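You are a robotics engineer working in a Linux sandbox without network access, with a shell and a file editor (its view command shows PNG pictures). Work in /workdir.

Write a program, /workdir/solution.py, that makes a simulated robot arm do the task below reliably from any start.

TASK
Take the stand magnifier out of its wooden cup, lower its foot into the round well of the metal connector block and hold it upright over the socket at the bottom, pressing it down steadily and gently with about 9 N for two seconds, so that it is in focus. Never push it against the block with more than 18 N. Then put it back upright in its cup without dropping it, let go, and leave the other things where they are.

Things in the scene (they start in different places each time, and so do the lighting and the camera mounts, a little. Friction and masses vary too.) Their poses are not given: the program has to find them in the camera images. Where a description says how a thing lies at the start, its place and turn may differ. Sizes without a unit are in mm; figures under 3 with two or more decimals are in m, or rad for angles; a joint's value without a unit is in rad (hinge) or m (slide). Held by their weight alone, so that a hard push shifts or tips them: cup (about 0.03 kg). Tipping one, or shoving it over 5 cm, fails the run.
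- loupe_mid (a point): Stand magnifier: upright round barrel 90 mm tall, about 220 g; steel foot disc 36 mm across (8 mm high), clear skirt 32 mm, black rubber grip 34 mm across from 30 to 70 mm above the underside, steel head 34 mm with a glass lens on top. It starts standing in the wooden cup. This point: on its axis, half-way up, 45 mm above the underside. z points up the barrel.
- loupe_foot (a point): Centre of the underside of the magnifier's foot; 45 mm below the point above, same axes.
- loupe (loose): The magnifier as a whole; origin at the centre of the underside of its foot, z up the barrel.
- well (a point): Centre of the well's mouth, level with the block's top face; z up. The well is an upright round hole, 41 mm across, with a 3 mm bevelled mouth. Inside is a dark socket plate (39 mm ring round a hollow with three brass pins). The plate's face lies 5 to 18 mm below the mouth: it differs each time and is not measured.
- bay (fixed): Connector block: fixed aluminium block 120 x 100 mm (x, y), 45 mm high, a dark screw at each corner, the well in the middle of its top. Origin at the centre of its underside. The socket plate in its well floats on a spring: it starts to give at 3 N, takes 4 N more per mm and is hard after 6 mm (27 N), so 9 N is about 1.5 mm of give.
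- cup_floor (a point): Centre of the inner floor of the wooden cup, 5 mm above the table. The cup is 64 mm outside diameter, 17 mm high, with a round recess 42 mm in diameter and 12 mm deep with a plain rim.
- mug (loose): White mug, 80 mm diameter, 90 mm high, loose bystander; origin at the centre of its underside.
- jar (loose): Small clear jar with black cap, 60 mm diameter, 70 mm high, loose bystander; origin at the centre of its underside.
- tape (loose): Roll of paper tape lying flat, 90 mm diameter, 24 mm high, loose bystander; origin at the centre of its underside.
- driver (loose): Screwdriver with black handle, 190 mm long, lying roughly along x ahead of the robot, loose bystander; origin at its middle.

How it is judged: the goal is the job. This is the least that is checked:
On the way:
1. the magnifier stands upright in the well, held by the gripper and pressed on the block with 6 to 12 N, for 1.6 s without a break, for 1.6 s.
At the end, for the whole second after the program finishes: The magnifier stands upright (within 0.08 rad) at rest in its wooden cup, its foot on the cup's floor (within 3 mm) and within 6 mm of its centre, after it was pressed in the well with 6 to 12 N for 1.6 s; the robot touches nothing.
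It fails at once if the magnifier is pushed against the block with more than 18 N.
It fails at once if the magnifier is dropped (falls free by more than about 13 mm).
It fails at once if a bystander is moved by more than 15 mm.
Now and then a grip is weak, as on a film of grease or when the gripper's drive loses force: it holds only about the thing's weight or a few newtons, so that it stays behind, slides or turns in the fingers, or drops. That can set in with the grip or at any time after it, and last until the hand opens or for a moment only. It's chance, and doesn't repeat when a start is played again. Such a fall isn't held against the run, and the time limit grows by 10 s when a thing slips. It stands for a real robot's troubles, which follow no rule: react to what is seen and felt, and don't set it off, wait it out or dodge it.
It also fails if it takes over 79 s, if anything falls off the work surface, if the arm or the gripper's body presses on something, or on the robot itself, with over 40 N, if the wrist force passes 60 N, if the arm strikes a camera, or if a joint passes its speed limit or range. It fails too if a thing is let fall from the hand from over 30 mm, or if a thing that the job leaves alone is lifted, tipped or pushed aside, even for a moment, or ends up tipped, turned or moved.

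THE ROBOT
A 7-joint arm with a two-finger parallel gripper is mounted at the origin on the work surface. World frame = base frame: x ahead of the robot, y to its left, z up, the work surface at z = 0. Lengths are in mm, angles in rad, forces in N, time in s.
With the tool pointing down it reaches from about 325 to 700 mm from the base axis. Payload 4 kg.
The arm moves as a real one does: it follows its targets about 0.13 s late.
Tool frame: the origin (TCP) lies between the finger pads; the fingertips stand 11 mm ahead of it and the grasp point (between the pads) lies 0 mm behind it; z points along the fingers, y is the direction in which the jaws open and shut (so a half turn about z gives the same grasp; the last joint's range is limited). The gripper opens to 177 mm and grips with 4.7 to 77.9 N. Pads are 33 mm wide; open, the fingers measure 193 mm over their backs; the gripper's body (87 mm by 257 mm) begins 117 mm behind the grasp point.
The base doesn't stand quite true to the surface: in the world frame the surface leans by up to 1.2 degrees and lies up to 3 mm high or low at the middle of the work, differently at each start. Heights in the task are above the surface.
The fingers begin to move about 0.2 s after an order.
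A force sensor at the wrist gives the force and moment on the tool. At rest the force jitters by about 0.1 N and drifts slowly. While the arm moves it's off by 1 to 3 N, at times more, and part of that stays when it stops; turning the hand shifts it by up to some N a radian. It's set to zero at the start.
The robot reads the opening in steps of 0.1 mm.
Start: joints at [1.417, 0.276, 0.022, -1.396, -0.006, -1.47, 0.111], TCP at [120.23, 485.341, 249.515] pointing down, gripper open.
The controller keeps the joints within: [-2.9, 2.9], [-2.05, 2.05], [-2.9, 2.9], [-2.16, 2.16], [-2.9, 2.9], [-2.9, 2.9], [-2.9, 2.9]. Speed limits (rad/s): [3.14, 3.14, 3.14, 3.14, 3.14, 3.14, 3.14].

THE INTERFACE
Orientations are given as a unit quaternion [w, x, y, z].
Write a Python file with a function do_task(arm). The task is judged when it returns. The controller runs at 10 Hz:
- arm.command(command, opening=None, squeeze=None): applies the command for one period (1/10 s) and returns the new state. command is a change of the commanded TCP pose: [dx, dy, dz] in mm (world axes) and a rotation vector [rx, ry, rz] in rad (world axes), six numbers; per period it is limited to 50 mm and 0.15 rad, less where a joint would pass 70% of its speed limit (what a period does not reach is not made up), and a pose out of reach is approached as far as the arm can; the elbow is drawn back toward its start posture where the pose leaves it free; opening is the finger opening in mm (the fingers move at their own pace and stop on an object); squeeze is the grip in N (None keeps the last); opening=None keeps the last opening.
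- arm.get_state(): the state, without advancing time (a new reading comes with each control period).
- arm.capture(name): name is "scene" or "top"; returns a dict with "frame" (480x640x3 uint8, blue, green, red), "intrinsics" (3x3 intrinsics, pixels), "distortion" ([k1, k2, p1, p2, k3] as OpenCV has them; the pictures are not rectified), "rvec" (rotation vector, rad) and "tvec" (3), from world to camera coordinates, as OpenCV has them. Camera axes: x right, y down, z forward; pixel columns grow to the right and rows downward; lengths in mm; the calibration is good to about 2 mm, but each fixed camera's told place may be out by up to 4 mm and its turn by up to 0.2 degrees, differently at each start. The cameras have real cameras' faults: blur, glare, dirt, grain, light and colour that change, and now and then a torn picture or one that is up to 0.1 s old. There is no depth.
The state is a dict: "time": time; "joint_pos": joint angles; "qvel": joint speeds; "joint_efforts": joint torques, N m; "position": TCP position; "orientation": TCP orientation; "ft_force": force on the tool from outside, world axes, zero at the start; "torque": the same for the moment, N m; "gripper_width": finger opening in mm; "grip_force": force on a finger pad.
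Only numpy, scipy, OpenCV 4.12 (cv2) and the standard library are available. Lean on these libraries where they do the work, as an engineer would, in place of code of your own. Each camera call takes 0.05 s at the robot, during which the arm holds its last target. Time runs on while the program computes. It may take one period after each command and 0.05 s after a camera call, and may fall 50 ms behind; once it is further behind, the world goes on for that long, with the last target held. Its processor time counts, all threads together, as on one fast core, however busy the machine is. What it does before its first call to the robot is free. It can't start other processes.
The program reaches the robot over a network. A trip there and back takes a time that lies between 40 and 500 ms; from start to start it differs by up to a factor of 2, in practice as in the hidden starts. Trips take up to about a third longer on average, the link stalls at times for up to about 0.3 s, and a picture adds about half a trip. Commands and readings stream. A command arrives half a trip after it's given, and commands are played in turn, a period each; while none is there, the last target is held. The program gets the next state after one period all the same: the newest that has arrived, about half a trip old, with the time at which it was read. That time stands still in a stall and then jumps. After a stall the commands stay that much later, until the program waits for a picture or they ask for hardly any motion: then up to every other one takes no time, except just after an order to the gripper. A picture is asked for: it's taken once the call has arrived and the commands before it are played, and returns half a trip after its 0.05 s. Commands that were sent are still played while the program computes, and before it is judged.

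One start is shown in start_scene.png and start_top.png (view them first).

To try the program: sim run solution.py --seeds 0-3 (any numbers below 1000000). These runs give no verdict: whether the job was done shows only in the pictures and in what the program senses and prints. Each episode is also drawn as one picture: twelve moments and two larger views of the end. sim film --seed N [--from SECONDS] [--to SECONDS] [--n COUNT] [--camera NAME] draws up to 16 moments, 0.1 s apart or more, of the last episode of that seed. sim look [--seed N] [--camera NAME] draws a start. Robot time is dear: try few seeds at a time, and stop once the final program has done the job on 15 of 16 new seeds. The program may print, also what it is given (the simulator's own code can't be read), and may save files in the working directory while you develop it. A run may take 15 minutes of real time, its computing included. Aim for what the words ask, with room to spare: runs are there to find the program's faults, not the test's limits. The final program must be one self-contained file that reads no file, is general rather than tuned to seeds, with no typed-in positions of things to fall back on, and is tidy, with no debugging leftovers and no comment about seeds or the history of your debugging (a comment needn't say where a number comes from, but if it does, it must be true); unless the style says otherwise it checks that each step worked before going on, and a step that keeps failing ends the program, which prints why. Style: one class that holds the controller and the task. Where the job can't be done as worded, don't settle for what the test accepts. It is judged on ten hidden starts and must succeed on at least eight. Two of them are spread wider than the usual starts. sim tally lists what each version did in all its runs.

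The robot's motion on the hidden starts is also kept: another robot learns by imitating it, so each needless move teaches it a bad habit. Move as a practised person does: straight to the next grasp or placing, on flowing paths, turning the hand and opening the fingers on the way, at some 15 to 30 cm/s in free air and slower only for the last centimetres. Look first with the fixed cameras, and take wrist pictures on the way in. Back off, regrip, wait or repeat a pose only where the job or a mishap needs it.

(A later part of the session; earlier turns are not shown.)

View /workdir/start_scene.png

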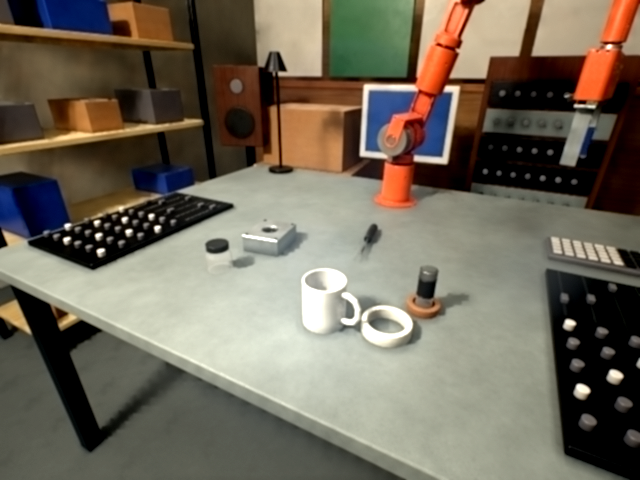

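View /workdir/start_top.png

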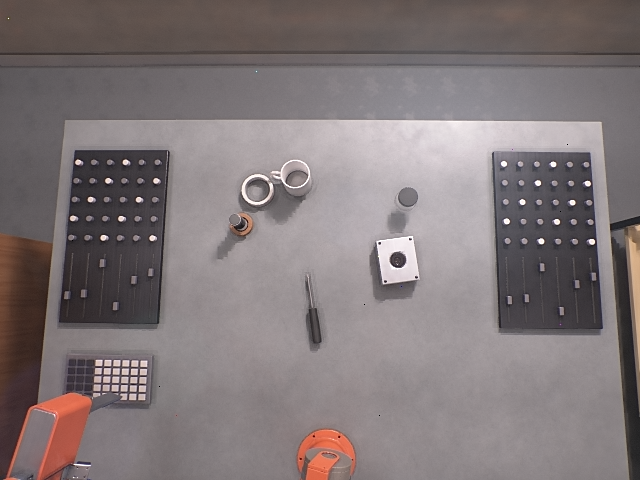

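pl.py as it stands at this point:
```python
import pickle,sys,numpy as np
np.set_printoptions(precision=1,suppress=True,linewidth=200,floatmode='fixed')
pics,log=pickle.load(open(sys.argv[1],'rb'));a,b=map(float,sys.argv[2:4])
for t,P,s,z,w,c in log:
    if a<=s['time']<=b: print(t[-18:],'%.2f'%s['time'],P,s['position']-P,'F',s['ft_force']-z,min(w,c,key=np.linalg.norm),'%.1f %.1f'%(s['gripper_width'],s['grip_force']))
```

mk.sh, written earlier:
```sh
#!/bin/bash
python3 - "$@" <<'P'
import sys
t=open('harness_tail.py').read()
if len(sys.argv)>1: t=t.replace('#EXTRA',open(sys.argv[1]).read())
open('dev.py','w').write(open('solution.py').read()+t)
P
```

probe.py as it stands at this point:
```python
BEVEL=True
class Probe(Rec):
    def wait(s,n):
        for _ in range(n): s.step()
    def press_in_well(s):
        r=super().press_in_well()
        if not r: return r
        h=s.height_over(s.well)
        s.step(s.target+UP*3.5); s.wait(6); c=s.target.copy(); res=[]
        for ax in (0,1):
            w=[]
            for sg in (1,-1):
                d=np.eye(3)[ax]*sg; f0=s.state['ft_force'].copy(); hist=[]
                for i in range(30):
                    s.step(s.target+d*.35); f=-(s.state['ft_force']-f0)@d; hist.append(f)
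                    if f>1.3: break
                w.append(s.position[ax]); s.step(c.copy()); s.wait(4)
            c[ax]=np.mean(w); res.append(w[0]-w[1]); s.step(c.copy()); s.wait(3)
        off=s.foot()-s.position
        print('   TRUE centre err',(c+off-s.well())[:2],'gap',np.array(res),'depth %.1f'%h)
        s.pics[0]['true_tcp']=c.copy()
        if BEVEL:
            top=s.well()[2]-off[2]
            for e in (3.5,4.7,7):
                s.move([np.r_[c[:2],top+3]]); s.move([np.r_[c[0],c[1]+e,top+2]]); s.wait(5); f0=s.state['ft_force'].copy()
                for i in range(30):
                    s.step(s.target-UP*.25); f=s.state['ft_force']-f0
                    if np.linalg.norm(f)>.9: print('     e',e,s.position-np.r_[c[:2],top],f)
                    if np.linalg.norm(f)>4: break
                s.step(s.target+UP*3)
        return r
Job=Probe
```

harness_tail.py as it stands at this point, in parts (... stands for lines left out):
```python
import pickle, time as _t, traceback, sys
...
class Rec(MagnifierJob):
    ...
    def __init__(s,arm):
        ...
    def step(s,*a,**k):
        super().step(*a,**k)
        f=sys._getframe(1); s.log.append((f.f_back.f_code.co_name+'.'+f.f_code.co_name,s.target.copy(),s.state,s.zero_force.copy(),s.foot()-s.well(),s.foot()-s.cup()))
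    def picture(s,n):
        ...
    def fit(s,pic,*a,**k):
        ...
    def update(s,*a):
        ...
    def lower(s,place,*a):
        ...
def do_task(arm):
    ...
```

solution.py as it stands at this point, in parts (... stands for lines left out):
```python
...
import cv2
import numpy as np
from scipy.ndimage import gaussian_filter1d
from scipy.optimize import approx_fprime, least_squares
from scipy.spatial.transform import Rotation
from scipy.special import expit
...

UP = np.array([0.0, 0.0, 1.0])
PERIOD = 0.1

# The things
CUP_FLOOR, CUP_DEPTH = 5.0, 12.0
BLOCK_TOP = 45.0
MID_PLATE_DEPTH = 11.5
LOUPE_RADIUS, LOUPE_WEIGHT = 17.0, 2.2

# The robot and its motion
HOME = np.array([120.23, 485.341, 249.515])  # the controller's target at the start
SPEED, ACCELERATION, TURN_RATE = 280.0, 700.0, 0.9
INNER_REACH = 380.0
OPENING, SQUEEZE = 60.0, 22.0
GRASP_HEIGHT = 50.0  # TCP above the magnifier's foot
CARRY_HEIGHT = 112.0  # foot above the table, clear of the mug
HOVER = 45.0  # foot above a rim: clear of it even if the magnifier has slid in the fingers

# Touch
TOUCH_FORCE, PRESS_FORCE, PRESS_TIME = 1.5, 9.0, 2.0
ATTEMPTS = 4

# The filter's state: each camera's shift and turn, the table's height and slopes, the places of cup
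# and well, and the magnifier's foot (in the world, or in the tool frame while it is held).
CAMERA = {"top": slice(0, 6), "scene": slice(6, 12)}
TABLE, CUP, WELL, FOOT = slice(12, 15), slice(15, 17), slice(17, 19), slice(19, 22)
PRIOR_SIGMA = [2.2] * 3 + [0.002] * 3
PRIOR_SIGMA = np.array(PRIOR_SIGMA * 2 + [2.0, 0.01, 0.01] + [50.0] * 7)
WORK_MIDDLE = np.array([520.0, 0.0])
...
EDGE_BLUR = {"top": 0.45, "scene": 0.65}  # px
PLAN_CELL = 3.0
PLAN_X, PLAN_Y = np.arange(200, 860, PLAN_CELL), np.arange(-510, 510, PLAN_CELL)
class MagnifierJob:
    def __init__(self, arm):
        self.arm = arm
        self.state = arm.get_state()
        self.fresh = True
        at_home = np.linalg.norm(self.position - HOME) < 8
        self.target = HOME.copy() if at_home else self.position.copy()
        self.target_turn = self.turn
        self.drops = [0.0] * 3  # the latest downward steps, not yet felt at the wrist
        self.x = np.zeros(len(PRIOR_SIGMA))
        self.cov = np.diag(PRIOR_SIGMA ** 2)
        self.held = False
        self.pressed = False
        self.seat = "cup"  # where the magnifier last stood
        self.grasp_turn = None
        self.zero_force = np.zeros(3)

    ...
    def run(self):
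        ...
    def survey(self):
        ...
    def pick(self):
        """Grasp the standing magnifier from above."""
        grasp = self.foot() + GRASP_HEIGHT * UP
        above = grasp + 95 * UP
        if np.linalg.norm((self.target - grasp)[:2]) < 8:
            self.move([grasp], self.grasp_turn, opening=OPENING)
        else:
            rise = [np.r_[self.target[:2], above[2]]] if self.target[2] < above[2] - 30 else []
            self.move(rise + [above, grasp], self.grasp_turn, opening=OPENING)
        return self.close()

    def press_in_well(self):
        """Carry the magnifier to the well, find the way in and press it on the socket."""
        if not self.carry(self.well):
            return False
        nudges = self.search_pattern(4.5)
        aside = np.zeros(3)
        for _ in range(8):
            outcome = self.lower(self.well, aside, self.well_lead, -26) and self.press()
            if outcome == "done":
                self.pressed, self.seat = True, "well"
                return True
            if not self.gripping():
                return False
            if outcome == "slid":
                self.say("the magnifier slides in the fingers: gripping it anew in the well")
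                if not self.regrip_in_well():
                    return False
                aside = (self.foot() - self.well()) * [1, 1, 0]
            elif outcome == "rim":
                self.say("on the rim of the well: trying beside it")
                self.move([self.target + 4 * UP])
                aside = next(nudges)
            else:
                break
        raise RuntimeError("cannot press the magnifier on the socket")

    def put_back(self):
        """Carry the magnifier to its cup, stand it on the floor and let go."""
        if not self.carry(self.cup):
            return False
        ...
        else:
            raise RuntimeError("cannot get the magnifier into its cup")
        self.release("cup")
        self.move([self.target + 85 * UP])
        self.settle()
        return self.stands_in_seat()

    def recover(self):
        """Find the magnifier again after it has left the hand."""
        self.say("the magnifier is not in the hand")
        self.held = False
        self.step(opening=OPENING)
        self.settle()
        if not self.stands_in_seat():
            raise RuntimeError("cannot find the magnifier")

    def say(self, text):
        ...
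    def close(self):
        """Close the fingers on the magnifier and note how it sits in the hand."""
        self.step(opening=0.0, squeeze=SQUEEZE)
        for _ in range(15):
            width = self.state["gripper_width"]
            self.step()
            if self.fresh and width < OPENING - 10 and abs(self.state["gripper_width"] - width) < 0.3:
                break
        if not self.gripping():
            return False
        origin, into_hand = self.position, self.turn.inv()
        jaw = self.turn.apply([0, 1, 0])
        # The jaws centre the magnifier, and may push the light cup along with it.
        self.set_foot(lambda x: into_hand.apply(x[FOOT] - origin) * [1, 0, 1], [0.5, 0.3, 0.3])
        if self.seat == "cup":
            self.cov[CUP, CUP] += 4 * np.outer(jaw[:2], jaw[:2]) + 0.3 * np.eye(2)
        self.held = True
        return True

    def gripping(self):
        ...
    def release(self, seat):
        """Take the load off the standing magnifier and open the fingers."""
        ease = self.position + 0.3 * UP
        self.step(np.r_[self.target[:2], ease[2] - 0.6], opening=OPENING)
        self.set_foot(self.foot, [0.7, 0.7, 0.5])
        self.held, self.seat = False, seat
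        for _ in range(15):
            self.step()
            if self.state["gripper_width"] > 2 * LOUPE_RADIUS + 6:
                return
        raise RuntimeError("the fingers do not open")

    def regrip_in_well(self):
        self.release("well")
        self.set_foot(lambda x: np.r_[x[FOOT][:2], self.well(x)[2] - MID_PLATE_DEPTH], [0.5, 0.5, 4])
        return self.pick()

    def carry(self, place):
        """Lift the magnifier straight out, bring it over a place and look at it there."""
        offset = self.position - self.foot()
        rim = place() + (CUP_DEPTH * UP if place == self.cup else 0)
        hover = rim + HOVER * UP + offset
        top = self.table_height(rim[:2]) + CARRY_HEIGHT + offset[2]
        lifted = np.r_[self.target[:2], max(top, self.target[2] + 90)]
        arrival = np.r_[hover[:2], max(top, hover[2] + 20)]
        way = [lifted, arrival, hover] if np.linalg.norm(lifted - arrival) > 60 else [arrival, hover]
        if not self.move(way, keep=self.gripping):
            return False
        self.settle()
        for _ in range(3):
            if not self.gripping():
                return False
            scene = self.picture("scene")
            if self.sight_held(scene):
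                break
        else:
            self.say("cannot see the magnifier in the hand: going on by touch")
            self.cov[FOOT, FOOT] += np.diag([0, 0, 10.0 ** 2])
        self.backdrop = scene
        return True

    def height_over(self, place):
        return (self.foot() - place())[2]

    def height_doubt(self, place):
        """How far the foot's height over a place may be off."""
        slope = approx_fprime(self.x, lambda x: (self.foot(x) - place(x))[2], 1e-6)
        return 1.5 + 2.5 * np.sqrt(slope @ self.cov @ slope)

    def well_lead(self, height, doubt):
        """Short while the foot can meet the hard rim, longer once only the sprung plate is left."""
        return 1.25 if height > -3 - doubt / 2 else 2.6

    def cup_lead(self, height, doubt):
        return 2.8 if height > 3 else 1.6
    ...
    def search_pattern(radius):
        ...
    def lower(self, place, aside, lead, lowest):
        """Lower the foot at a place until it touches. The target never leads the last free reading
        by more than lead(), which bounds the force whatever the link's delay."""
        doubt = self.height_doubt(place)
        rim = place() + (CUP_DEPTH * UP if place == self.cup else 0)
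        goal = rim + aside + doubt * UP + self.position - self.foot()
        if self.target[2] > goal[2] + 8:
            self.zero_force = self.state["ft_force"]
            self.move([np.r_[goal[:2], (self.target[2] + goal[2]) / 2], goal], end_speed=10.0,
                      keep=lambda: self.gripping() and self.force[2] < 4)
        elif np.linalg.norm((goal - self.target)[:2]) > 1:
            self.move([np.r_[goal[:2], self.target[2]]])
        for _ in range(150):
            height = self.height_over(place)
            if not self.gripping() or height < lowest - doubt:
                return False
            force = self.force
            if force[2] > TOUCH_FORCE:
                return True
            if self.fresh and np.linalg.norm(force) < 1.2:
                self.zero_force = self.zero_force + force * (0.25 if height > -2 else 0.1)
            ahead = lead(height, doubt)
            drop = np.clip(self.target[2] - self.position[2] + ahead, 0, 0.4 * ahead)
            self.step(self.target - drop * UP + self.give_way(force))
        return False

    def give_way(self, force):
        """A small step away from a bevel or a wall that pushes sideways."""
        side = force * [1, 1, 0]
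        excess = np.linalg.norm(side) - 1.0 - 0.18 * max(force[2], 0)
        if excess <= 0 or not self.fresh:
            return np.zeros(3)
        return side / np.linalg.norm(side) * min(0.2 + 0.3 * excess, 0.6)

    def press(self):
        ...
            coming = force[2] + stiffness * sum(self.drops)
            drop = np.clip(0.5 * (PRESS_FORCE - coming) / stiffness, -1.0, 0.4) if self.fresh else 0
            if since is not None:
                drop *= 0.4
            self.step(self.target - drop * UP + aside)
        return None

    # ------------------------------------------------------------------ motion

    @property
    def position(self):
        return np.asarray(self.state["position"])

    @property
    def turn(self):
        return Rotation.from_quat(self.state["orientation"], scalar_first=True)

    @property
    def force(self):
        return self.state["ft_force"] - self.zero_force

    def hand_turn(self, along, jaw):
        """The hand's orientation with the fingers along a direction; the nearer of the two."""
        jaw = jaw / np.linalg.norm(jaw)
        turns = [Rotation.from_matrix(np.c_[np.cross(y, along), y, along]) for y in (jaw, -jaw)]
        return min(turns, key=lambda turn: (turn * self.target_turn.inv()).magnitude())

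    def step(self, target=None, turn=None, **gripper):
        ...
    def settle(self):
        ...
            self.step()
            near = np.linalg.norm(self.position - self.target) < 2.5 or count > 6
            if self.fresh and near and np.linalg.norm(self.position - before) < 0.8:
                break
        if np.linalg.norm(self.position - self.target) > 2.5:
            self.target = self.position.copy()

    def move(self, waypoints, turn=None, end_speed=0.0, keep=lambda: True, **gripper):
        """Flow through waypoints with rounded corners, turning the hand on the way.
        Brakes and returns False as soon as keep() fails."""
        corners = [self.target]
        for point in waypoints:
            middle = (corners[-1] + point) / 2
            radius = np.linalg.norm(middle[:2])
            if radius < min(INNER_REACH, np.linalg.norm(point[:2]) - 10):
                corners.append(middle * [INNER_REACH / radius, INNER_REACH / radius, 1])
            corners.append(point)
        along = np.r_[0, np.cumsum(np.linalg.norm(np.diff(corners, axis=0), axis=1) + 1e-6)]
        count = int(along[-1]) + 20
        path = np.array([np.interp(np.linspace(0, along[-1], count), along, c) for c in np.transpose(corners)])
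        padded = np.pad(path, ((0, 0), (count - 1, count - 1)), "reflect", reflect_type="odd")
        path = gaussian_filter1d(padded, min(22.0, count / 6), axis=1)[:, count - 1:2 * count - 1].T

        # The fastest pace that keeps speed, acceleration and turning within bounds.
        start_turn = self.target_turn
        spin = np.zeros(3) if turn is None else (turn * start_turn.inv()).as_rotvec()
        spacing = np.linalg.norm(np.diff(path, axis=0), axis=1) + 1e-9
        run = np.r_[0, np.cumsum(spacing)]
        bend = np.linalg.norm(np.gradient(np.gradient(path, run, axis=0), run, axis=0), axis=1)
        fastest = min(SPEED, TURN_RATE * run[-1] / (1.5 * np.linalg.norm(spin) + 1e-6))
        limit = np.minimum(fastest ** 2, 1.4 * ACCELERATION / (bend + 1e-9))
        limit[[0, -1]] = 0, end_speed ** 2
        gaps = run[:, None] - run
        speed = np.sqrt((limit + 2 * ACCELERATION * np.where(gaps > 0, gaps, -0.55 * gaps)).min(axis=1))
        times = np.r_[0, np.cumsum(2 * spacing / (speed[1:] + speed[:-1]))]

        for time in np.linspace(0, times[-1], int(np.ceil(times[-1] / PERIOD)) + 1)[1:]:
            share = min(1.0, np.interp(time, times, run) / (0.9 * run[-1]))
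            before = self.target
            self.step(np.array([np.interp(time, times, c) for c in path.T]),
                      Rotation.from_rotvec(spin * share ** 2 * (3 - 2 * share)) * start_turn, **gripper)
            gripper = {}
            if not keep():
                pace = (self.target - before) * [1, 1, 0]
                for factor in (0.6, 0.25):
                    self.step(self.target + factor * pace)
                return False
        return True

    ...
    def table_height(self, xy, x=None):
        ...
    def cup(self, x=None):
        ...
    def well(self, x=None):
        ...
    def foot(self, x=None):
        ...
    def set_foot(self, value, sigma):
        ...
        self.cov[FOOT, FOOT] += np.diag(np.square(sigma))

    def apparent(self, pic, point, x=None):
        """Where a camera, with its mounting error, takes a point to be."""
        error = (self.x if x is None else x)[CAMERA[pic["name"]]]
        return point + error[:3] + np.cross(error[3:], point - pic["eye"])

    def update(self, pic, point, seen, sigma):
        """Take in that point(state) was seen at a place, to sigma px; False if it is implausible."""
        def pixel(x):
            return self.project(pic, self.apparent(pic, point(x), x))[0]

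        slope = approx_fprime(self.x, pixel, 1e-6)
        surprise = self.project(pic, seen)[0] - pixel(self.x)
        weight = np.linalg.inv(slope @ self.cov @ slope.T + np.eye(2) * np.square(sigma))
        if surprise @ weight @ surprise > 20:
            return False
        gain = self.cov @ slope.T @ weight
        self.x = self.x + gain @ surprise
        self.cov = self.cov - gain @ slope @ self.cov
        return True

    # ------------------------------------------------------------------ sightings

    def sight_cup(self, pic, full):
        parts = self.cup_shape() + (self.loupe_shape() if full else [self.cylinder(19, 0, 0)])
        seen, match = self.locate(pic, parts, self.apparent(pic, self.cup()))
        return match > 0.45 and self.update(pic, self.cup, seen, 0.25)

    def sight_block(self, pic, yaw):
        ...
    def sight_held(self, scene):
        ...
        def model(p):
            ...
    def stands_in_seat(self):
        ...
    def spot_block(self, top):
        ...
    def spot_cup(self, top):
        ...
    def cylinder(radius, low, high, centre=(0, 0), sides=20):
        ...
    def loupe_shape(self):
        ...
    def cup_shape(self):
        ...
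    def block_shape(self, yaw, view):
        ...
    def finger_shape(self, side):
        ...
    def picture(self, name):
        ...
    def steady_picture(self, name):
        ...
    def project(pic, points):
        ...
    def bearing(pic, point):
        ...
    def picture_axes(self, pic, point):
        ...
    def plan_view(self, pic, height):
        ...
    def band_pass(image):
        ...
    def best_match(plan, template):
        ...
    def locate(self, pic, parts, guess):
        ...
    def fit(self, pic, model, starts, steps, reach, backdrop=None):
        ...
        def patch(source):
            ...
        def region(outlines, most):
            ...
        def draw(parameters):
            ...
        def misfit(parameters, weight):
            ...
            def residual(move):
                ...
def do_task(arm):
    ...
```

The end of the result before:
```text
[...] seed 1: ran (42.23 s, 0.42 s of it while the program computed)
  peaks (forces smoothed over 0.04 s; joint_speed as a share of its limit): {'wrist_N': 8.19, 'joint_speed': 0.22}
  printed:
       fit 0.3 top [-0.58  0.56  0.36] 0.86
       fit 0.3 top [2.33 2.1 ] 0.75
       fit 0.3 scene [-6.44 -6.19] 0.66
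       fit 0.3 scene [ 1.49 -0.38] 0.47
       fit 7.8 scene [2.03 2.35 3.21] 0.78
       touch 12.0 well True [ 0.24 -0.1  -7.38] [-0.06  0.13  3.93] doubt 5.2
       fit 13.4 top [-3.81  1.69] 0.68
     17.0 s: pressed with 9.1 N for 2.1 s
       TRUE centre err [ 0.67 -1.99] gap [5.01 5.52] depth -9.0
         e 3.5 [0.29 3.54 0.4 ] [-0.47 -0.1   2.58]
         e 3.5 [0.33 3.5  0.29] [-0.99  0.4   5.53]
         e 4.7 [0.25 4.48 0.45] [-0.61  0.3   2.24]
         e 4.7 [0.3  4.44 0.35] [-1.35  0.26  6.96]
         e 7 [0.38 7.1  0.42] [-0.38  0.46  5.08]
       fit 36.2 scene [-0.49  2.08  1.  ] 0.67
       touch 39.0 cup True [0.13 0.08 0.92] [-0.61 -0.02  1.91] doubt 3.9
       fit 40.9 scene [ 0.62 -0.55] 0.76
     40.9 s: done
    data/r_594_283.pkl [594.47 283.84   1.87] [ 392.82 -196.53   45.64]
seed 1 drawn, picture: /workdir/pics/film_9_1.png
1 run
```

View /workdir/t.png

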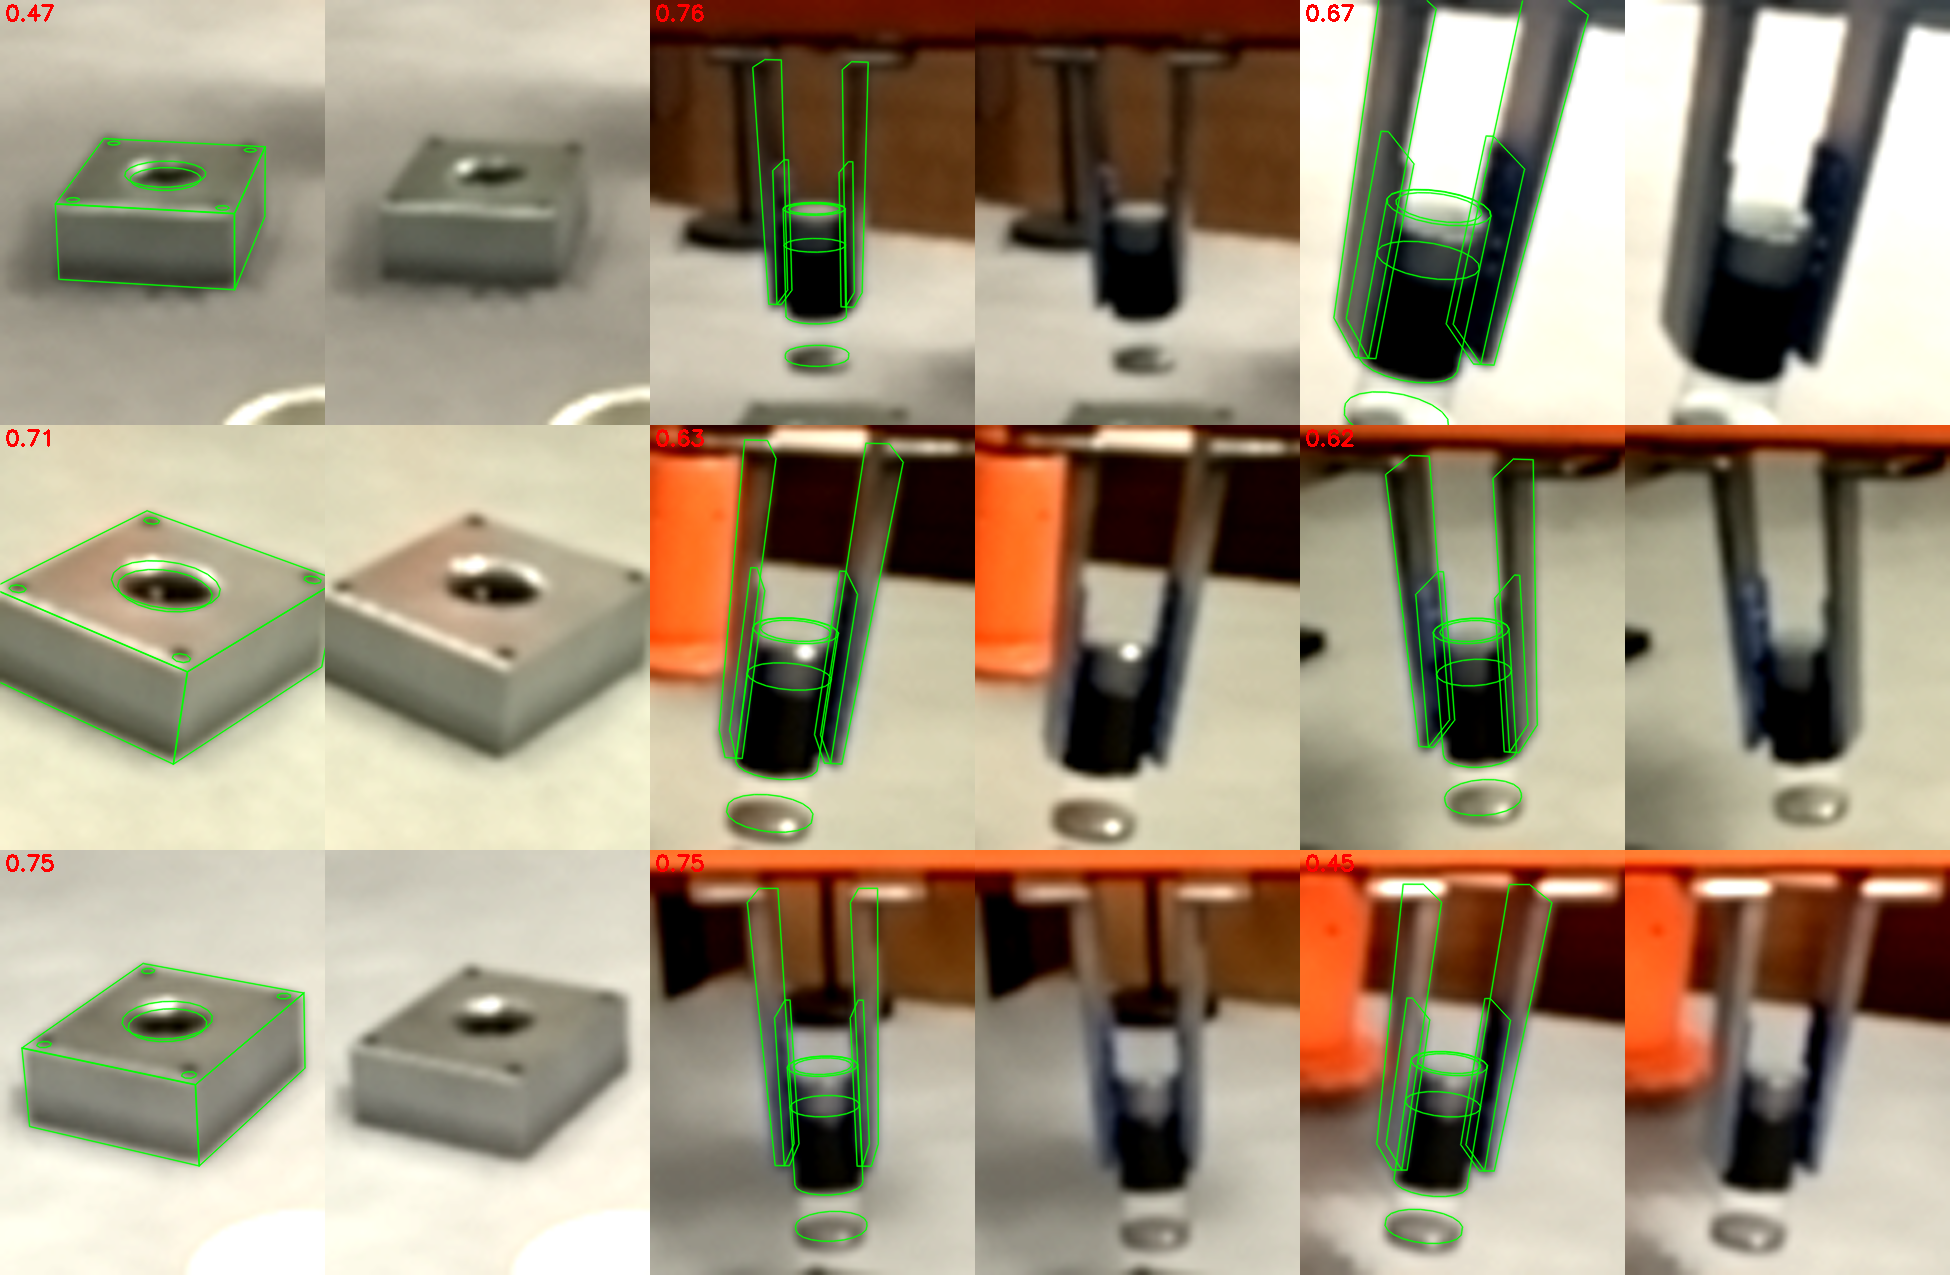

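```bash
cd /workdir; cat > tq.py <<'E'
import pickle,numpy as np,sys
np.set_printoptions(precision=1,suppress=True,linewidth=200,floatmode='fixed')
pics,log=pickle.load(open('data/r_594_283.pkl','rb'))
F=np.array([l[2]['ft_force'] for l in log]);T=np.array([l[2]['torque'] for l in log])*1000;t=np.array([l[2]['time'] for l in log])
m=(t>18.5)&(t<26.5)
for a,b in((0,1),(1,0)):
    print(np.polyfit(T[m,a],F[m,b],1)[0]**-1, np.std(F[m,b]-np.polyval(np.polyfit(T[m,a],F[m,b],1),T[m,a])))
print(pics[0]['true_tcp'])
for f,c in(('data/r_594_283.pkl',pics[0]['true_tcp']),('data/r_597_284.pkl',pics[0]['true_tcp'])):
  pics_,log=pickle.load(open(f,'rb'))
  F=np.array([l[2]['ft_force'] for l in log]);T=np.array([l[2]['torque'] for l in log])*1000;P=np.array([l[2]['position'] for l in log]);t=np.array([l[2]['time'] for l in log])
  on=(F[:,2]>0)&(np.linalg.norm(P[:,:2]-c[:2],axis=1)<20)
  for i in np.nonzero(on[1:]&~on[:-1])[0]+1:
    j=i
    while on[j]:j+=1
    f0=F[i-7:i-1].mean(0);t0=T[i-7:i-1].mean(0)
    for L in (230,):
      out=[]
      for k in range(i,min(j,i+6)):
        df=F[k]-f0;dt=T[k]-t0
        out.append(np.r_[df[2],-(dt[1]+L*df[0])/df[2],(dt[0]-L*df[1])/df[2]])
      df=F[i:j].mean(0)-f0;dt=T[i:j].mean(0)-t0
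      print('%.1f'%t[i],(P[i]-c),df,dt,np.r_[-(dt[1]+L*df[0]),(dt[0]-L*df[1])]/df[2],'|',*out)
E
python3 tq.py; python3 pl.py data/r_594_283.pkl 11.5 17.2
```

```text
264.12925938862816 0.2725213999552854
-297.398727904679 0.2408057979530134
[ 394.3 -198.1   91.2]
12.0 [-1.2  1.5 -3.6] [-1.5  1.1  9.2] [354.0 402.6   0.3] [-6.1 10.0] | [  4.0 -42.4  38.2] [  6.7 -15.0  15.0] [  7.9 -16.8  12.7] [  8.1 -13.8  11.3] [  8.5 -12.4  27.1] [ 8.8 -8.7 10.3]
27.8 [0.3 3.5 4.4] [-1.1  0.6  9.0] [243.0 359.7  22.0] [-12.1  12.5] | [ 5.5 -3.8  8.7] [  8.4 -21.0  12.0] [ 10.8 -12.7  15.5] [ 11.0 -15.2  15.9] [ 9.5 -4.6  8.0]
30.1 [0.3 4.4 4.4] [-0.8  0.2  8.9] [212.5 246.2  15.1] [-5.9 18.4] | [ 6.9 -0.9 25.3] [ 9.7 -7.4 17.5] [10.4 -8.3 22.1] [ 8.7 -5.5  9.5]
32.4 [0.4 7.1 4.5] [-0.6  0.7  7.9] [304.7 183.4  -9.2] [-5.8 19.5] | [  5.0 -12.5  22.5] [  9.2 -10.7  19.8] [10.5 -6.1 19.4] [ 6.8  6.3 16.9]
10.1 [-3.5  5.2  4.2] [-1.7  1.0 10.8] [498.3 635.6  11.2] [-23.2  23.9] | [  5.9 -14.3  34.1] [ 11.2 -23.0  27.1] [ 14.0 -19.2  27.8] [ 15.6 -20.4  23.1] [ 14.3 -19.6  24.4] [ 12.5 -24.4  19.8]
13.2 [0.8 4.8 4.1] [-1.5  1.3 11.1] [532.2 465.0  30.8] [-11.1  20.9] | [  4.3 -12.8  31.5] [  8.9 -13.1  20.9] [ 10.9 -12.2  24.3] [ 11.7 -11.7  19.5] [ 11.4 -19.0  27.0] [11.8 -6.9 29.1]
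18.0 [-8.1  4.8  4.3] [-1.1  0.7 11.4] [391.8 388.4  14.1] [-11.5  21.0] | [ 5.4 -9.6  9.3] [  9.6 -21.7  19.3] [ 12.3 -17.7  16.4] [ 12.2 -13.8  19.0] [ 12.3 -12.2  19.5] [ 12.5 -17.2  18.9]
23.7 [-1.2  8.9  4.2] [-1.4  1.0 10.4] [453.5 469.9   7.0] [-13.9  20.5] | [ 4.7 -7.2 29.5] [  8.6 -16.1  27.4] [ 11.4 -12.2  25.3] [ 11.6 -13.0  22.4] [ 11.3 -12.5  20.0] [ 11.4 -12.4  16.1]
28.3 [-6.3  1.2  4.3] [-0.8  0.5 10.7] [263.7 458.1   6.6] [-24.8  14.1] | [  5.0 -45.2  30.3] [  9.5 -28.5  21.9] [ 11.0 -27.5  25.7] [ 10.9 -28.2  18.5] [ 11.0 -25.2  23.2] [ 10.8 -25.3  21.6]
34.6 [-5.9  8.6  4.3] [-1.1  0.8  8.9] [350.7 371.6   4.1] [-13.6  18.1] | [  6.6 -12.3  13.2] [ 9.6 -7.3 24.5] [  9.7 -22.3  13.5] [  9.7 -14.0  22.6] [  9.5 -21.3  20.3] [  9.4 -12.1  19.2]
38.1 [-1.5  1.0 -3.7] [-1.1  0.8  8.0] [367.3 396.2   4.3] [-16.6  23.1] | [ 3.5 14.7 35.2] [  5.0 -19.0  32.8] [ 7.1 -8.1 29.7] [  7.5 -23.8  29.6] [  8.0 -24.2  29.8] [  8.0 -18.0  21.5]
41.4 [ 3.6 17.2 75.6] [-1.0 -1.3  0.3] [-119.3  -23.1    4.5] [747.5 499.4] | [  0.3 747.5 499.4]
lower.lower 11.52 [ 393.0 -196.6   88.7] [ 0.2 -0.1  1.0] F [ 0.2 -0.4  0.1] [ 0.4 -0.1 -5.2] 33.4 22.0
lower.lower 11.62 [ 393.0 -196.6   88.5] [ 0.2 -0.1  1.0] F [-0.3 -0.1 -0.2] [ 0.4 -0.1 -5.5] 33.4 22.0
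lower.lower 11.72 [ 393.0 -196.6   88.2] [ 0.1 -0.0  0.8] F [-0.0 -0.5 -0.1] [ 0.3 -0.1 -5.9] 33.4 22.0
lower.lower 11.82 [ 393.0 -196.6   87.2] [ 0.1 -0.0  1.5] F [-0.1 -0.1 -0.3] [ 0.2 -0.1 -6.3] 33.4 22.0
lower.lower 11.92 [ 393.0 -196.6   86.1] [ 0.1 -0.0  2.0] F [-0.3  0.0 -0.0] [ 0.2 -0.1 -6.8] 33.4 22.0
lower.lower 12.02 [ 393.0 -196.6   85.5] [ 0.1 -0.0  2.0] F [-0.1  0.1  3.9] [ 0.2 -0.1 -7.4] 33.4 22.0
ress_in_well.press 12.12 [ 393.0 -196.6   86.4] [ 0.1 -0.1  0.5] F [-0.9  0.9  6.6] [ 0.3 -0.1 -8.1] 33.4 22.0
ress_in_well.press 12.22 [ 393.0 -196.6   86.5] [ 0.1 -0.1  0.0] F [-1.0  1.1  7.9] [ 0.3 -0.1 -8.4] 33.4 22.0
ress_in_well.press 12.31 [ 393.0 -196.6   86.4] [ 0.1 -0.1  0.1] F [-1.5  1.3  8.0] [ 0.3 -0.1 -8.4] 33.4 22.0
ress_in_well.press 12.42 [ 393.0 -196.6   86.2] [ 0.2 -0.1  0.3] F [-1.2  0.6  8.4] [ 0.4 -0.2 -8.4] 33.4 22.0
ress_in_well.press 12.52 [ 393.0 -196.6   86.2] [ 0.3 -0.1  0.3] F [-1.7  1.3  8.7] [ 0.4 -0.2 -8.5] 33.4 22.0
ress_in_well.press 12.62 [ 393.0 -196.6   86.3] [ 0.2 -0.1  0.1] F [-1.0  1.0  8.9] [ 0.4 -0.2 -8.6] 33.4 22.0
ress_in_well.press 12.72 [ 393.0 -196.6   86.3] [ 0.2 -0.1  0.1] F [-1.3  1.0  9.1] [ 0.4 -0.2 -8.6] 33.4 22.0
ress_in_well.press 12.81 [ 393.0 -196.6   86.3] [ 0.2 -0.1  0.1] F [-1.3  1.3  9.1] [ 0.4 -0.2 -8.6] 33.4 22.0
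ress_in_well.press 12.92 [ 393.0 -196.6   86.3] [ 0.3 -0.2  0.0] F [-1.4  1.1  9.5] [ 0.4 -0.2 -8.7] 33.4 22.0
ress_in_well.press 13.02 [ 393.0 -196.6   86.3] [ 0.3 -0.2 -0.1] F [-1.2  0.9  9.4] [ 0.4 -0.2 -8.7] 33.4 22.0
ress_in_well.press 13.11 [ 393.0 -196.6   86.3] [ 0.3 -0.2 -0.1] F [-1.3  1.3  9.7] [ 0.4 -0.2 -8.8] 33.4 22.0
ress_in_well.press 13.21 [ 393.0 -196.6   86.4] [ 0.3 -0.2 -0.2] F [-1.5  1.1 10.1] [ 0.4 -0.2 -8.8] 33.4 22.0
ress_in_well.press 13.47 [ 393.0 -196.6   86.4] [ 0.3 -0.2 -0.3] F [-1.6  1.2 10.1] [-0.4 -0.6 -9.2] 33.4 22.0
ress_in_well.press 13.57 [ 393.0 -196.6   86.5] [ 0.3 -0.2 -0.4] F [-1.6  1.2 10.1] [-0.3 -0.6 -9.2] 33.4 22.0
ress_in_well.press 13.68 [ 393.0 -196.6   86.5] [ 0.3 -0.2 -0.5] F [-1.3  1.3 10.0] [-0.3 -0.6 -9.2] 33.4 22.0
ress_in_well.press 13.78 [ 393.0 -196.6   86.5] [ 0.3 -0.2 -0.5] F [-1.6  1.4 10.2] [-0.4 -0.6 -9.2] 33.4 22.0
ress_in_well.press 13.88 [ 393.0 -196.6   86.6] [ 0.3 -0.2 -0.6] F [-1.6  1.3 10.3] [-0.3 -0.6 -9.2] 33.4 22.0
ress_in_well.press 13.98 [ 393.0 -196.6   86.7] [ 0.3 -0.2 -0.7] F [-1.7  1.5 10.6] [-0.3 -0.6 -9.3] 33.4 22.0
ress_in_well.press 14.08 [ 393.0 -196.6   86.8] [ 0.3 -0.2 -0.9] F [-1.7  1.6 10.6] [-0.3 -0.7 -9.3] 33.4 22.0
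ress_in_well.press 14.18 [ 393.0 -196.6   87.0] [ 0.3 -0.2 -1.0] F [-1.9  1.6 10.6] [-0.3 -0.6 -9.3] 33.4 22.0
ress_in_well.press 14.28 [ 393.0 -196.6   87.0] [ 0.3 -0.2 -1.1] F [-2.1  1.8 10.5] [-0.3 -0.6 -9.3] 33.4 22.0
ress_in_well.press 14.38 [ 393.0 -196.6   87.1] [ 0.4 -0.2 -1.2] F [-2.0  1.3 10.6] [-0.3 -0.7 -9.3] 33.4 22.0
ress_in_well.press 14.48 [ 393.0 -196.6   87.2] [ 0.4 -0.2 -1.3] F [-2.2  1.7 10.4] [-0.2 -0.7 -9.3] 33.4 22.0
ress_in_well.press 14.58 [ 393.0 -196.6   87.3] [ 0.4 -0.2 -1.4] F [-2.5  1.7 10.6] [-0.2 -0.7 -9.4] 33.4 22.0
ress_in_well.press 14.68 [ 392.8 -196.5   87.4] [ 0.6 -0.4 -1.6] F [-2.0  1.5 10.5] [-0.2 -0.7 -9.4] 33.4 22.0
ress_in_well.press 14.78 [ 392.8 -196.5   87.5] [ 0.7 -0.4 -1.5] F [-1.9  1.3 10.5] [-0.1 -0.8 -9.3] 33.4 22.0
ress_in_well.press 14.88 [ 392.8 -196.5   87.6] [ 0.8 -0.5 -1.5] F [-1.6  1.4  9.9] [-0.0 -0.8 -9.1] 33.4 22.0
ress_in_well.press 14.97 [ 392.8 -196.5   87.6] [ 0.8 -0.5 -1.4] F [-1.8  1.3  9.7] [-0.0 -0.8 -9.1] 33.4 22.0
ress_in_well.press 15.08 [ 392.8 -196.5   87.6] [ 0.9 -0.5 -1.4] F [-1.6  0.9  9.5] [ 0.1 -0.9 -9.0] 33.4 22.0
ress_in_well.press 15.18 [ 392.8 -196.5   87.6] [ 0.9 -0.5 -1.4] F [-1.8  1.0  9.2] [ 0.1 -0.9 -9.0] 33.4 22.0
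ress_in_well.press 15.28 [ 392.8 -196.5   87.6] [ 0.9 -0.5 -1.4] F [-1.7  0.8  9.0] [ 0.1 -0.9 -9.0] 33.4 22.0
ress_in_well.press 15.38 [ 392.8 -196.5   87.6] [ 0.9 -0.5 -1.4] F [-1.4  0.8  9.3] [ 0.1 -0.9 -9.0] 33.4 22.0
ress_in_well.press 15.48 [ 392.8 -196.5   87.6] [ 0.9 -0.5 -1.4] F [-1.5  0.9  9.2] [ 0.1 -0.9 -9.0] 33.4 22.0
ress_in_well.press 15.53 [ 392.8 -196.5   87.6] [ 0.9 -0.5 -1.4] F [-1.5  0.9  9.1] [ 0.1 -0.9 -9.0] 33.4 22.0
ress_in_well.press 15.68 [ 392.8 -196.5   87.6] [ 0.9 -0.5 -1.4] F [-1.6  1.0  9.1] [ 0.1 -0.9 -9.0] 33.4 22.0
ress_in_well.press 15.78 [ 392.8 -196.5   87.6] [ 0.9 -0.5 -1.4] F [-1.4  1.0  9.0] [ 0.1 -0.9 -9.0] 33.4 22.0
ress_in_well.press 15.88 [ 392.8 -196.5   87.6] [ 0.9 -0.5 -1.4] F [-1.7  0.9  9.2] [ 0.1 -0.9 -9.0] 33.4 22.0
ress_in_well.press 15.97 [ 392.8 -196.5   87.7] [ 0.9 -0.5 -1.4] F [-1.5  1.0  9.1] [ 0.1 -0.9 -9.0] 33.4 22.0
ress_in_well.press 16.08 [ 392.8 -196.5   87.7] [ 0.9 -0.5 -1.4] F [-1.5  0.9  9.1] [ 0.1 -0.9 -9.0] 33.4 22.0
ress_in_well.press 16.18 [ 392.8 -196.5   87.7] [ 0.9 -0.5 -1.4] F [-1.5  1.1  9.1] [ 0.1 -0.9 -9.0] 33.4 22.0
ress_in_well.press 16.28 [ 392.8 -196.5   87.7] [ 0.9 -0.5 -1.4] F [-1.6  0.7  8.9] [ 0.1 -0.9 -9.0] 33.4 22.0
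ress_in_well.press 16.38 [ 392.8 -196.5   87.7] [ 0.9 -0.5 -1.4] F [-1.5  0.9  9.1] [ 0.1 -0.9 -9.0] 33.4 22.0
ress_in_well.press 16.48 [ 392.8 -196.5   87.7] [ 0.9 -0.5 -1.4] F [-1.7  0.6  9.3] [ 0.1 -0.9 -9.0] 33.4 22.0
ress_in_well.press 16.58 [ 392.8 -196.5   87.7] [ 0.9 -0.5 -1.4] F [-1.6  0.9  9.0] [ 0.1 -0.9 -9.0] 33.4 22.0
ress_in_well.press 16.68 [ 392.8 -196.5   87.7] [ 0.9 -0.5 -1.4] F [-1.6  0.9  9.1] [ 0.1 -0.9 -9.0] 33.4 22.0
ress_in_well.press 16.78 [ 392.8 -196.5   87.7] [ 0.9 -0.5 -1.4] F [-1.9  0.8  9.0] [ 0.1 -0.9 -9.0] 33.4 22.0
ress_in_well.press 16.88 [ 392.8 -196.5   87.7] [ 0.9 -0.5 -1.4] F [-1.7  0.7  8.9] [ 0.1 -0.9 -9.0] 33.4 22.0
ress_in_well.press 16.98 [ 392.8 -196.5   87.7] [ 0.9 -0.5 -1.4] F [-1.7  0.8  9.1] [ 0.1 -0.9 -9.0] 33.4 22.0
run.press_in_well 17.07 [ 392.8 -196.5   91.2] [ 0.9 -0.5 -4.9] F [-1.7  0.7  8.9] [ 0.1 -0.9 -9.0] 33.4 22.0
press_in_well.wait 17.18 [ 392.8 -196.5   91.2] [ 0.8 -0.5 -4.5] F [-0.1  0.5  7.1] [-0.0 -0.9 -8.6] 33.4 22.0
```

```bash
cd /workdir; python3 - <<'E'
s=open('solution.py').read()
def rep(a,b,new):
    global s
    i=s.index(a);j=s.index(b,i);s=s[:i]+new+s[j:]
def sub(a,b):
    global s
    assert a in s,a
    s=s.replace(a,b)
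rep("    def press_in_well","    def recover",'''    def press_in_well(self):
        """Carry the magnifier to the well, find the way in and press it on the socket."""
        if not self.carry(self.well):
            return False
        for _ in range(ATTEMPTS):
            if not self.insert(self.well):
                return False
            self.seat = "well"
            if self.press():
                self.pressed = True
                return True
            if not (self.gripping() and self.regrip_in_well()):
                return False
        raise RuntimeError("cannot press the magnifier on the socket")

    def put_back(self):
        """Carry the magnifier to its cup, stand it on the floor and let go."""
        if not (self.carry(self.cup) and self.insert(self.cup)):
            return False
        self.release("cup")
        self.move([self.target + 85 * UP], ease=8)
        self.settle()
        return self.stands_in_seat()

''')
rep("    def well_lead","    def give_way",'''    def rim(self, place):
        return place() + (CUP_DEPTH * UP if place == self.cup else 0)

    def insert(self, place):
        """Lower the foot into the well or the cup until it stands on the bottom."""
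        aside = np.zeros(3)
        for _ in range(8):
            if not self.lower(place, aside):
                return False
            height = (self.foot() - self.rim(place))[2]
            rim_above = -6 if place == self.cup else 2 - 1.2 * self.height_doubt(place)
            away = self.back_off_rim(sure=place == self.cup) if height > rim_above else None
            if away is None:
                if aside.any():
                    self.fuse(lambda x: (self.foot(x) - place(x))[:2], np.zeros(2), 1.3, gate=np.inf)
                return True
            self.say(f"on the rim of the {place.__name__}: moving off it")
            aside = aside + NUDGE * away
        raise RuntimeError(f"cannot get the magnifier into the {place.__name__}")

    def lower(self, place, aside):
        """Lower the foot at a place until it touches. The target never leads the last free reading
        by more than a little, which bounds the force whatever the link's delay."""
        doubt = self.height_doubt(place)
        goal = self.rim(place) + aside + doubt * UP + self.position - self.foot()
        if self.target[2] > goal[2] + 8:
            self.zero = self.wrench
            self.move([np.r_[goal[:2], (self.target[2] + goal[2]) / 2], goal], end_speed=10.0,
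                      keep=lambda: self.gripping() and self.force[2] < 4)
        elif aside.any():
            self.move([np.r_[goal[:2], self.target[2]]])
            self.settle()
        for _ in range(200):
            height = (self.foot() - self.rim(place))[2]
            if not self.gripping():
                return False
            if height < -MAX_PLATE_DEPTH - doubt - 3 or self.force[2] > TOUCH_FORCE:
                return True
            if self.fresh and np.linalg.norm(self.force) < 1.2:
                self.zero = self.zero + (self.wrench - self.zero) * (0.25 if height > -1 else 0.1)
            if place == self.cup:
                lead = 1.6 if abs(height + CUP_DEPTH / 2) > 4 else 2.8
            else:
                lead = 1.25 if height > 1 - doubt else 2.6  # only the sprung plate lies below the rim
            drop = np.clip(self.target[2] - self.position[2] + lead, 0, 0.4 * lead)
            self.step(self.target - drop * UP + self.give_way())
        raise RuntimeError("the arm does not come down")

    def back_off_rim(self, sure):
        """Lift off what the foot has just met. If that was hard, return the way off it, told by the
        moment at the wrist; if it gave like the sprung plate, return None."""
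        heights, loads = [self.position[2]], [self.wrench - self.zero]
        self.step(np.r_[self.target[:2], self.position[2] + 2.0])
        for _ in range(10):
            if self.force[2] < TOUCH_FORCE:
                break
            heights.append(self.position[2])
            loads.append(self.wrench - self.zero)
            self.step()
        peak = np.argmax(np.array(loads)[:, 2])
        rise = loads[peak][2] - max(loads[0][2], 3.0)
        if not sure and loads[peak][2] < 7 and rise < 7 * (heights[0] - heights[peak]):
            return None
        force, moment = np.split(np.sum(loads, axis=0), 2)
        lever = self.foot() - self.position + self.turn.apply([0, 0, SENSOR_BEHIND_TCP])
        away = np.cross(1000 * moment - np.cross(lever, force), UP)
        return away / np.linalg.norm(away)

''')
rep("    def give_way","    # ------------------------------------------------------------------ motion",'''    def give_way(self):
        """A small step away from a wall that pushes sideways."""
        side = self.force * [1, 1, 0]
        excess = np.linalg.norm(side) - 1.0 - 0.2 * max(self.force[2], 0)
        if excess <= 0 or not self.fresh:
            return np.zeros(3)
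        return side / np.linalg.norm(side) * min(0.15 + 0.2 * excess, 0.4)

    def press(self):
        """Bring the force to PRESS_FORCE and hold it. False if the magnifier slides in the fingers."""
        touch, since, looked = self.position[2], None, False
        for _ in range(120):
            force, now = self.force[2], self.state["time"]
            if force < TOUCH_FORCE:
                touch = min(touch, self.position[2] + 2)
            if not self.gripping() or touch - self.position[2] > 4.0:
                return False
            if abs(force - PRESS_FORCE) > (1.2 if since is None else 2.2):
                since = None
            elif since is None:
                since = now
            elif now - since >= PRESS_TIME:
                self.say(f"pressed with {force:.1f} N for {now - since:.1f} s")
                return True
            elif now - since > 0.9 and abs(force - PRESS_FORCE) < 1 and not looked:
                looked = True
                self.sight_cup(self.picture("top"), full=False)
            coming = force + PLATE_STIFFNESS * sum(self.drops)
            drop = np.clip(0.5 * (PRESS_FORCE - coming) / PLATE_STIFFNESS, -0.8, 0.4) if self.fresh else 0
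            self.step(self.target - drop * UP + self.give_way())
        raise RuntimeError("the force on the socket does not settle")

''')
sub('''    @property
    def force(self):
        return self.state["ft_force"] - self.zero_force
''','''    @property
    def wrench(self):
        return np.r_[self.state["ft_force"], self.state["torque"]]

    @property
    def force(self):
        return (self.wrench - self.zero)[:3]
''')
sub("self.zero_force = np.zeros(3)","self.zero = np.zeros(6)  # the wrist's reading in free air")
sub("ATTEMPTS = 4","PLATE_STIFFNESS = 3.0  # the plate's spring and the arm together, N/mm\nSENSOR_BEHIND_TCP = 230.0\nNUDGE = 3.0\nATTEMPTS = 4")
sub("MID_PLATE_DEPTH = 11.5","MID_PLATE_DEPTH, MAX_PLATE_DEPTH = 11.5, 18.0")
sub("        rim = place() + (CUP_DEPTH * UP if place == self.cup else 0)\n        hover","        rim = self.rim(place)\n        hover")
sub("self.move(way, keep=self.gripping)","self.move(way, ease=14, keep=self.gripping)")
sub("end_speed=0.0, keep","ease=0.0, end_speed=0.0, keep")
sub("        limit[[0, -1]]","        limit[run < ease] = min(fastest, 40.0) ** 2\n        limit[[0, -1]]")
sub("        self.release(\"well\")","        self.say(\"the magnifier slides in the fingers: gripping it anew in the well\")\n        self.release(\"well\")")
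sub("        return self.close()","        self.step()\n        return self.close()")
rep("    def update(self","    # ------------------------------------------------------------------ sightings",'''    def fuse(self, predict, measured, sigma, gate=20.0):
        """Take in a measurement of predict(state); False if it is implausible."""
        slope = approx_fprime(self.x, predict, 1e-6)
        surprise = measured - predict(self.x)
        weight = np.linalg.inv(slope @ self.cov @ slope.T + np.eye(len(surprise)) * np.square(sigma))
        if surprise @ weight @ surprise > gate:
            return False
        gain = self.cov @ slope.T @ weight
        self.x = self.x + gain @ surprise
        self.cov = self.cov - gain @ slope @ self.cov
        return True

    def update(self, pic, point, seen, sigma):
        """Take in that point(state) was seen at a place, to sigma px."""
        return self.fuse(lambda x: self.project(pic, self.apparent(pic, point(x), x))[0],
                         self.project(pic, seen)[0], sigma)

''')
sub("return 1.5 + 2.5 * np.sqrt","return 1.0 + 2.0 * np.sqrt")
open('solution.py','w').write(s)
E
sed -i 's/s.zero_force.copy()/s.zero[:3].copy()/' harness_tail.py; sed -i 's/BEVEL=True/BEVEL=False/; s/UP\*3.5); s.wait(6)/UP*3.2); s.wait(5)/' probe.py
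python3 - <<'E'
s=open('/workdir/probe.py').read()
s=s.replace("class Probe(Rec):","class Probe(Rec):\n    def insert(s,p):\n        if p==s.well and not hasattr(s,'aim'): s.aim=s.well()+s.position-s.foot()\n        return super().insert(p)")
s=s.replace("(c+off-s.well())[:2]","(c-s.aim)[:2]")
open('/workdir/probe.py','w').write(s)
E
./mk.sh probe.py; sim run dev.py --seeds 10-15
```

```text
seed 10: ran (36.4 s, 0.5 s of it while the program computed)
  peaks (forces smoothed over 0.04 s; joint_speed as a share of its limit): {'wrist_N': 6.96, 'joint_speed': 0.25}
  printed:
       fit 0.3 top [-1.28 -1.31 -0.29] 0.83
       fit 0.3 top [ 1.76 -3.02] 0.76
       fit 0.3 scene [ 1.31 -1.3 ] 0.68
       fit 0.3 scene [2.49 3.23] 0.66
       fit 9.9 scene [0.03 1.18 0.45] 0.75
       touch 13.9 well True [ 0.07  0.05 -9.1 ] [-0.52 -0.46  2.29] doubt 3.6
       fit 15.6 top [-1.39  1.45] 0.81
     16.4 s: pressed with 9.0 N for 2.1 s
       TRUE centre err [ 0.06 -0.31] gap [5.53 5.13] depth -11.1
       fit 29.0 scene [1.48 1.73 1.02] 0.78
       touch 32.9 cup True [ 0.18 -0.14  0.18] [-0.82  0.4   4.24] doubt 3.3
       fit 35.1 scene [0.16 2.65] 0.74
     35.1 s: done
    data/r_474_-324.pkl [ 474.35 -324.52    3.4 ] [534.79 129.58  46.23]
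seed 11: ran (35.8 s, 0.39 s of it while the program computed)
  peaks (forces smoothed over 0.04 s; joint_speed as a share of its limit): {'wrist_N': 7.07, 'joint_speed': 0.24}
  printed:
       fit 0.3 top [ 0.84  1.02 -0.38] 0.83
       fit 0.3 top [1.74 0.91] 0.69
       fit 0.3 scene [-3.17 -2.56] 0.88
       fit 0.3 scene [ 1.2  -5.96] 0.66
       fit 9.5 scene [-2.18  5.53  6.32] 0.84
       touch 13.8 well True [  0.28   0.11 -15.18] [-0.26  0.34  2.32] doubt 3.7
       fit 15.5 top [ 0.06 -0.26] 0.47
     16.3 s: pressed with 9.5 N for 2.1 s
       TRUE centre err [-0.84  0.92] gap [5.63 5.21] depth -16.9
       fit 29.2 scene [2.18 4.73 4.89] 0.79
       touch 32.6 cup True [ 0.18 -0.03 -0.79] [-0.1   0.39  3.53] doubt 3.2
       fit 34.5 scene [ 0.31 -0.77] 0.81
     34.5 s: done
    data/r_460_-223.pkl [ 460.84 -223.31    4.89] [402.9  291.07  41.2 ]
seed 12: ran (35.53 s, 0.3 s of it while the program computed)
  peaks (forces smoothed over 0.04 s; joint_speed as a share of its limit): {'wrist_N': 8.81, 'joint_speed': 0.19}
  printed:
       fit 0.3 top [-0.46  0.85 -0.26] 0.85
       fit 0.3 top [-0.85  1.47] 0.65
       fit 0.3 scene [ 0.4 -4.6] 0.69
       fit 0.3 scene [-1.94 -0.1 ] 0.42
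       fit 8.0 scene [3.14 3.09 3.03] 0.81
       touch 12.3 well True [  0.14  -0.06 -13.97] [0.   0.39 2.75] doubt 4.0
       fit 13.9 top [ 0.32 -0.8 ] 0.62
     14.9 s: pressed with 10.5 N for 2.1 s
       TRUE centre err [1.18 1.71] gap [1.25 4.84] depth -16.0
       fit 25.8 scene [-1.59  3.55  2.39] 0.48
       touch 27.4 cup True [ 0.2   0.09 12.98] [0.18 0.13 1.76] doubt 3.0
     27.9 s: on the rim of the cup: moving off it
       touch 32.1 cup True [-2.52  1.46  0.94] [-0.19  0.11  3.02] doubt 3.0
       fit 34.2 scene [-1.01  0.55] 0.71
     34.2 s: done
    data/r_561_138.pkl [561.   138.23   3.27] [ 423.28 -204.73   44.14]
seed 13: ran (34.44 s, 0.38 s of it while the program computed)
  peaks (forces smoothed over 0.04 s; joint_speed as a share of its limit): {'wrist_N': 8.77, 'joint_speed': 0.19}
  printed:
       fit 0.3 top [-0.28  1.22 -0.19] 0.81
       fit 0.3 top [-0.18 -0.08] 0.64
       fit 0.3 scene [0.68 3.2 ] 0.66
       fit 0.3 scene [ 2.2  -0.34] 0.73
       fit 8.1 scene [1.71 5.28 5.44] 0.74
       touch 12.4 well True [  0.15  -0.08 -11.38] [-0.38  0.39  2.31] doubt 4.0
       fit 14.2 top [-0.44  0.43] 0.72
     14.9 s: pressed with 10.1 N for 2.0 s
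       TRUE centre err [0.25 1.11] gap [4.95 5.38] depth -13.4
       fit 27.6 scene [-1.13  3.59  2.71] 0.69
       touch 31.1 cup True [ 0.   -0.04  0.77] [-0.71 -0.33  4.43] doubt 2.9
       fit 33.1 scene [-1.49 -0.24] 0.70
     33.1 s: done
    data/r_594_133.pkl [594.1  133.35   5.81] [ 429.31 -240.11   45.04]
seed 14: ran (31.79 s, 0.42 s of it while the program computed)
  peaks (forces smoothed over 0.04 s; joint_speed as a share of its limit): {'wrist_N': 9.11, 'joint_speed': 0.16}
  printed:
       fit 0.2 top [-0.69 -0.47  0.29] 0.84
       fit 0.2 top [0.09 1.34] 0.77
       fit 0.2 scene [-1.84 -4.76] 0.73
       fit 0.2 scene [0.68 0.6 ] 0.45
       fit 7.5 scene [1.9  2.66 2.7 ] 0.78
       touch 10.7 well True [ 0.29  0.11 -7.06] [0.17 0.33 1.81] doubt 3.5
       fit 12.4 top [-0.7  -0.14] 0.70
     13.4 s: pressed with 10.7 N for 2.1 s
       TRUE centre err [ 0.01 -0.1 ] gap [5.53 5.53] depth -9.3
       fit 25.6 scene [-0.99  3.46  1.93] 0.67
       touch 28.6 cup True [0.23 0.1  1.6 ] [-0.3   0.41  4.35] doubt 2.9
       fit 30.5 scene [0.38 0.33] 0.75
     30.5 s: done
    data/r_537_239.pkl [537.48 239.17   2.66] [ 626.85 -131.96   45.05]
seed 15: ran (34.43 s, 0.57 s of it while the program computed)
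  peaks (forces smoothed over 0.04 s; joint_speed as a share of its limit): {'wrist_N': 6.76, 'joint_speed': 0.24}
  printed:
       fit 0.3 top [-1.04  0.96 -0.36] 0.85
       fit 0.3 top [-0.54 -1.96] 0.80
       fit 0.3 scene [-1.87 -9.03] 0.79
       fit 0.3 scene [-3.95 -0.07] 0.39
       fit 9.4 scene [0.14 6.41 6.43] 0.74
       touch 12.8 well True [ 0.09  0.03 -3.92] [-0.01  0.09  2.93] doubt 3.5
       fit 14.2 top [-0.05  1.03] 0.80
     15.2 s: pressed with 9.4 N for 2.1 s
       TRUE centre err [-1.05  0.08] gap [5.87 5.32] depth -5.7
       fit 27.8 scene [2.51 5.77 6.29] 0.75
       touch 31.3 cup True [ 0.25 -0.12 -0.49] [-0.37  0.88  3.23] doubt 3.1
       fit 33.1 scene [0.58 1.18] 0.84
     33.1 s: done
    data/r_478_-273.pkl [ 478.16 -273.17    0.67] [498.82 163.95  45.08]
seed 10 drawn, picture: /workdir/pics/film_15_10.png
seed 11 drawn, picture: /workdir/pics/film_15_11.png
seed 12 drawn, picture: /workdir/pics/film_15_12.png
seed 13 drawn, picture: /workdir/pics/film_15_13.png
seed 14 drawn, picture: /workdir/pics/film_15_14.png
seed 15 drawn, picture: /workdir/pics/film_15_15.png
6 run
```

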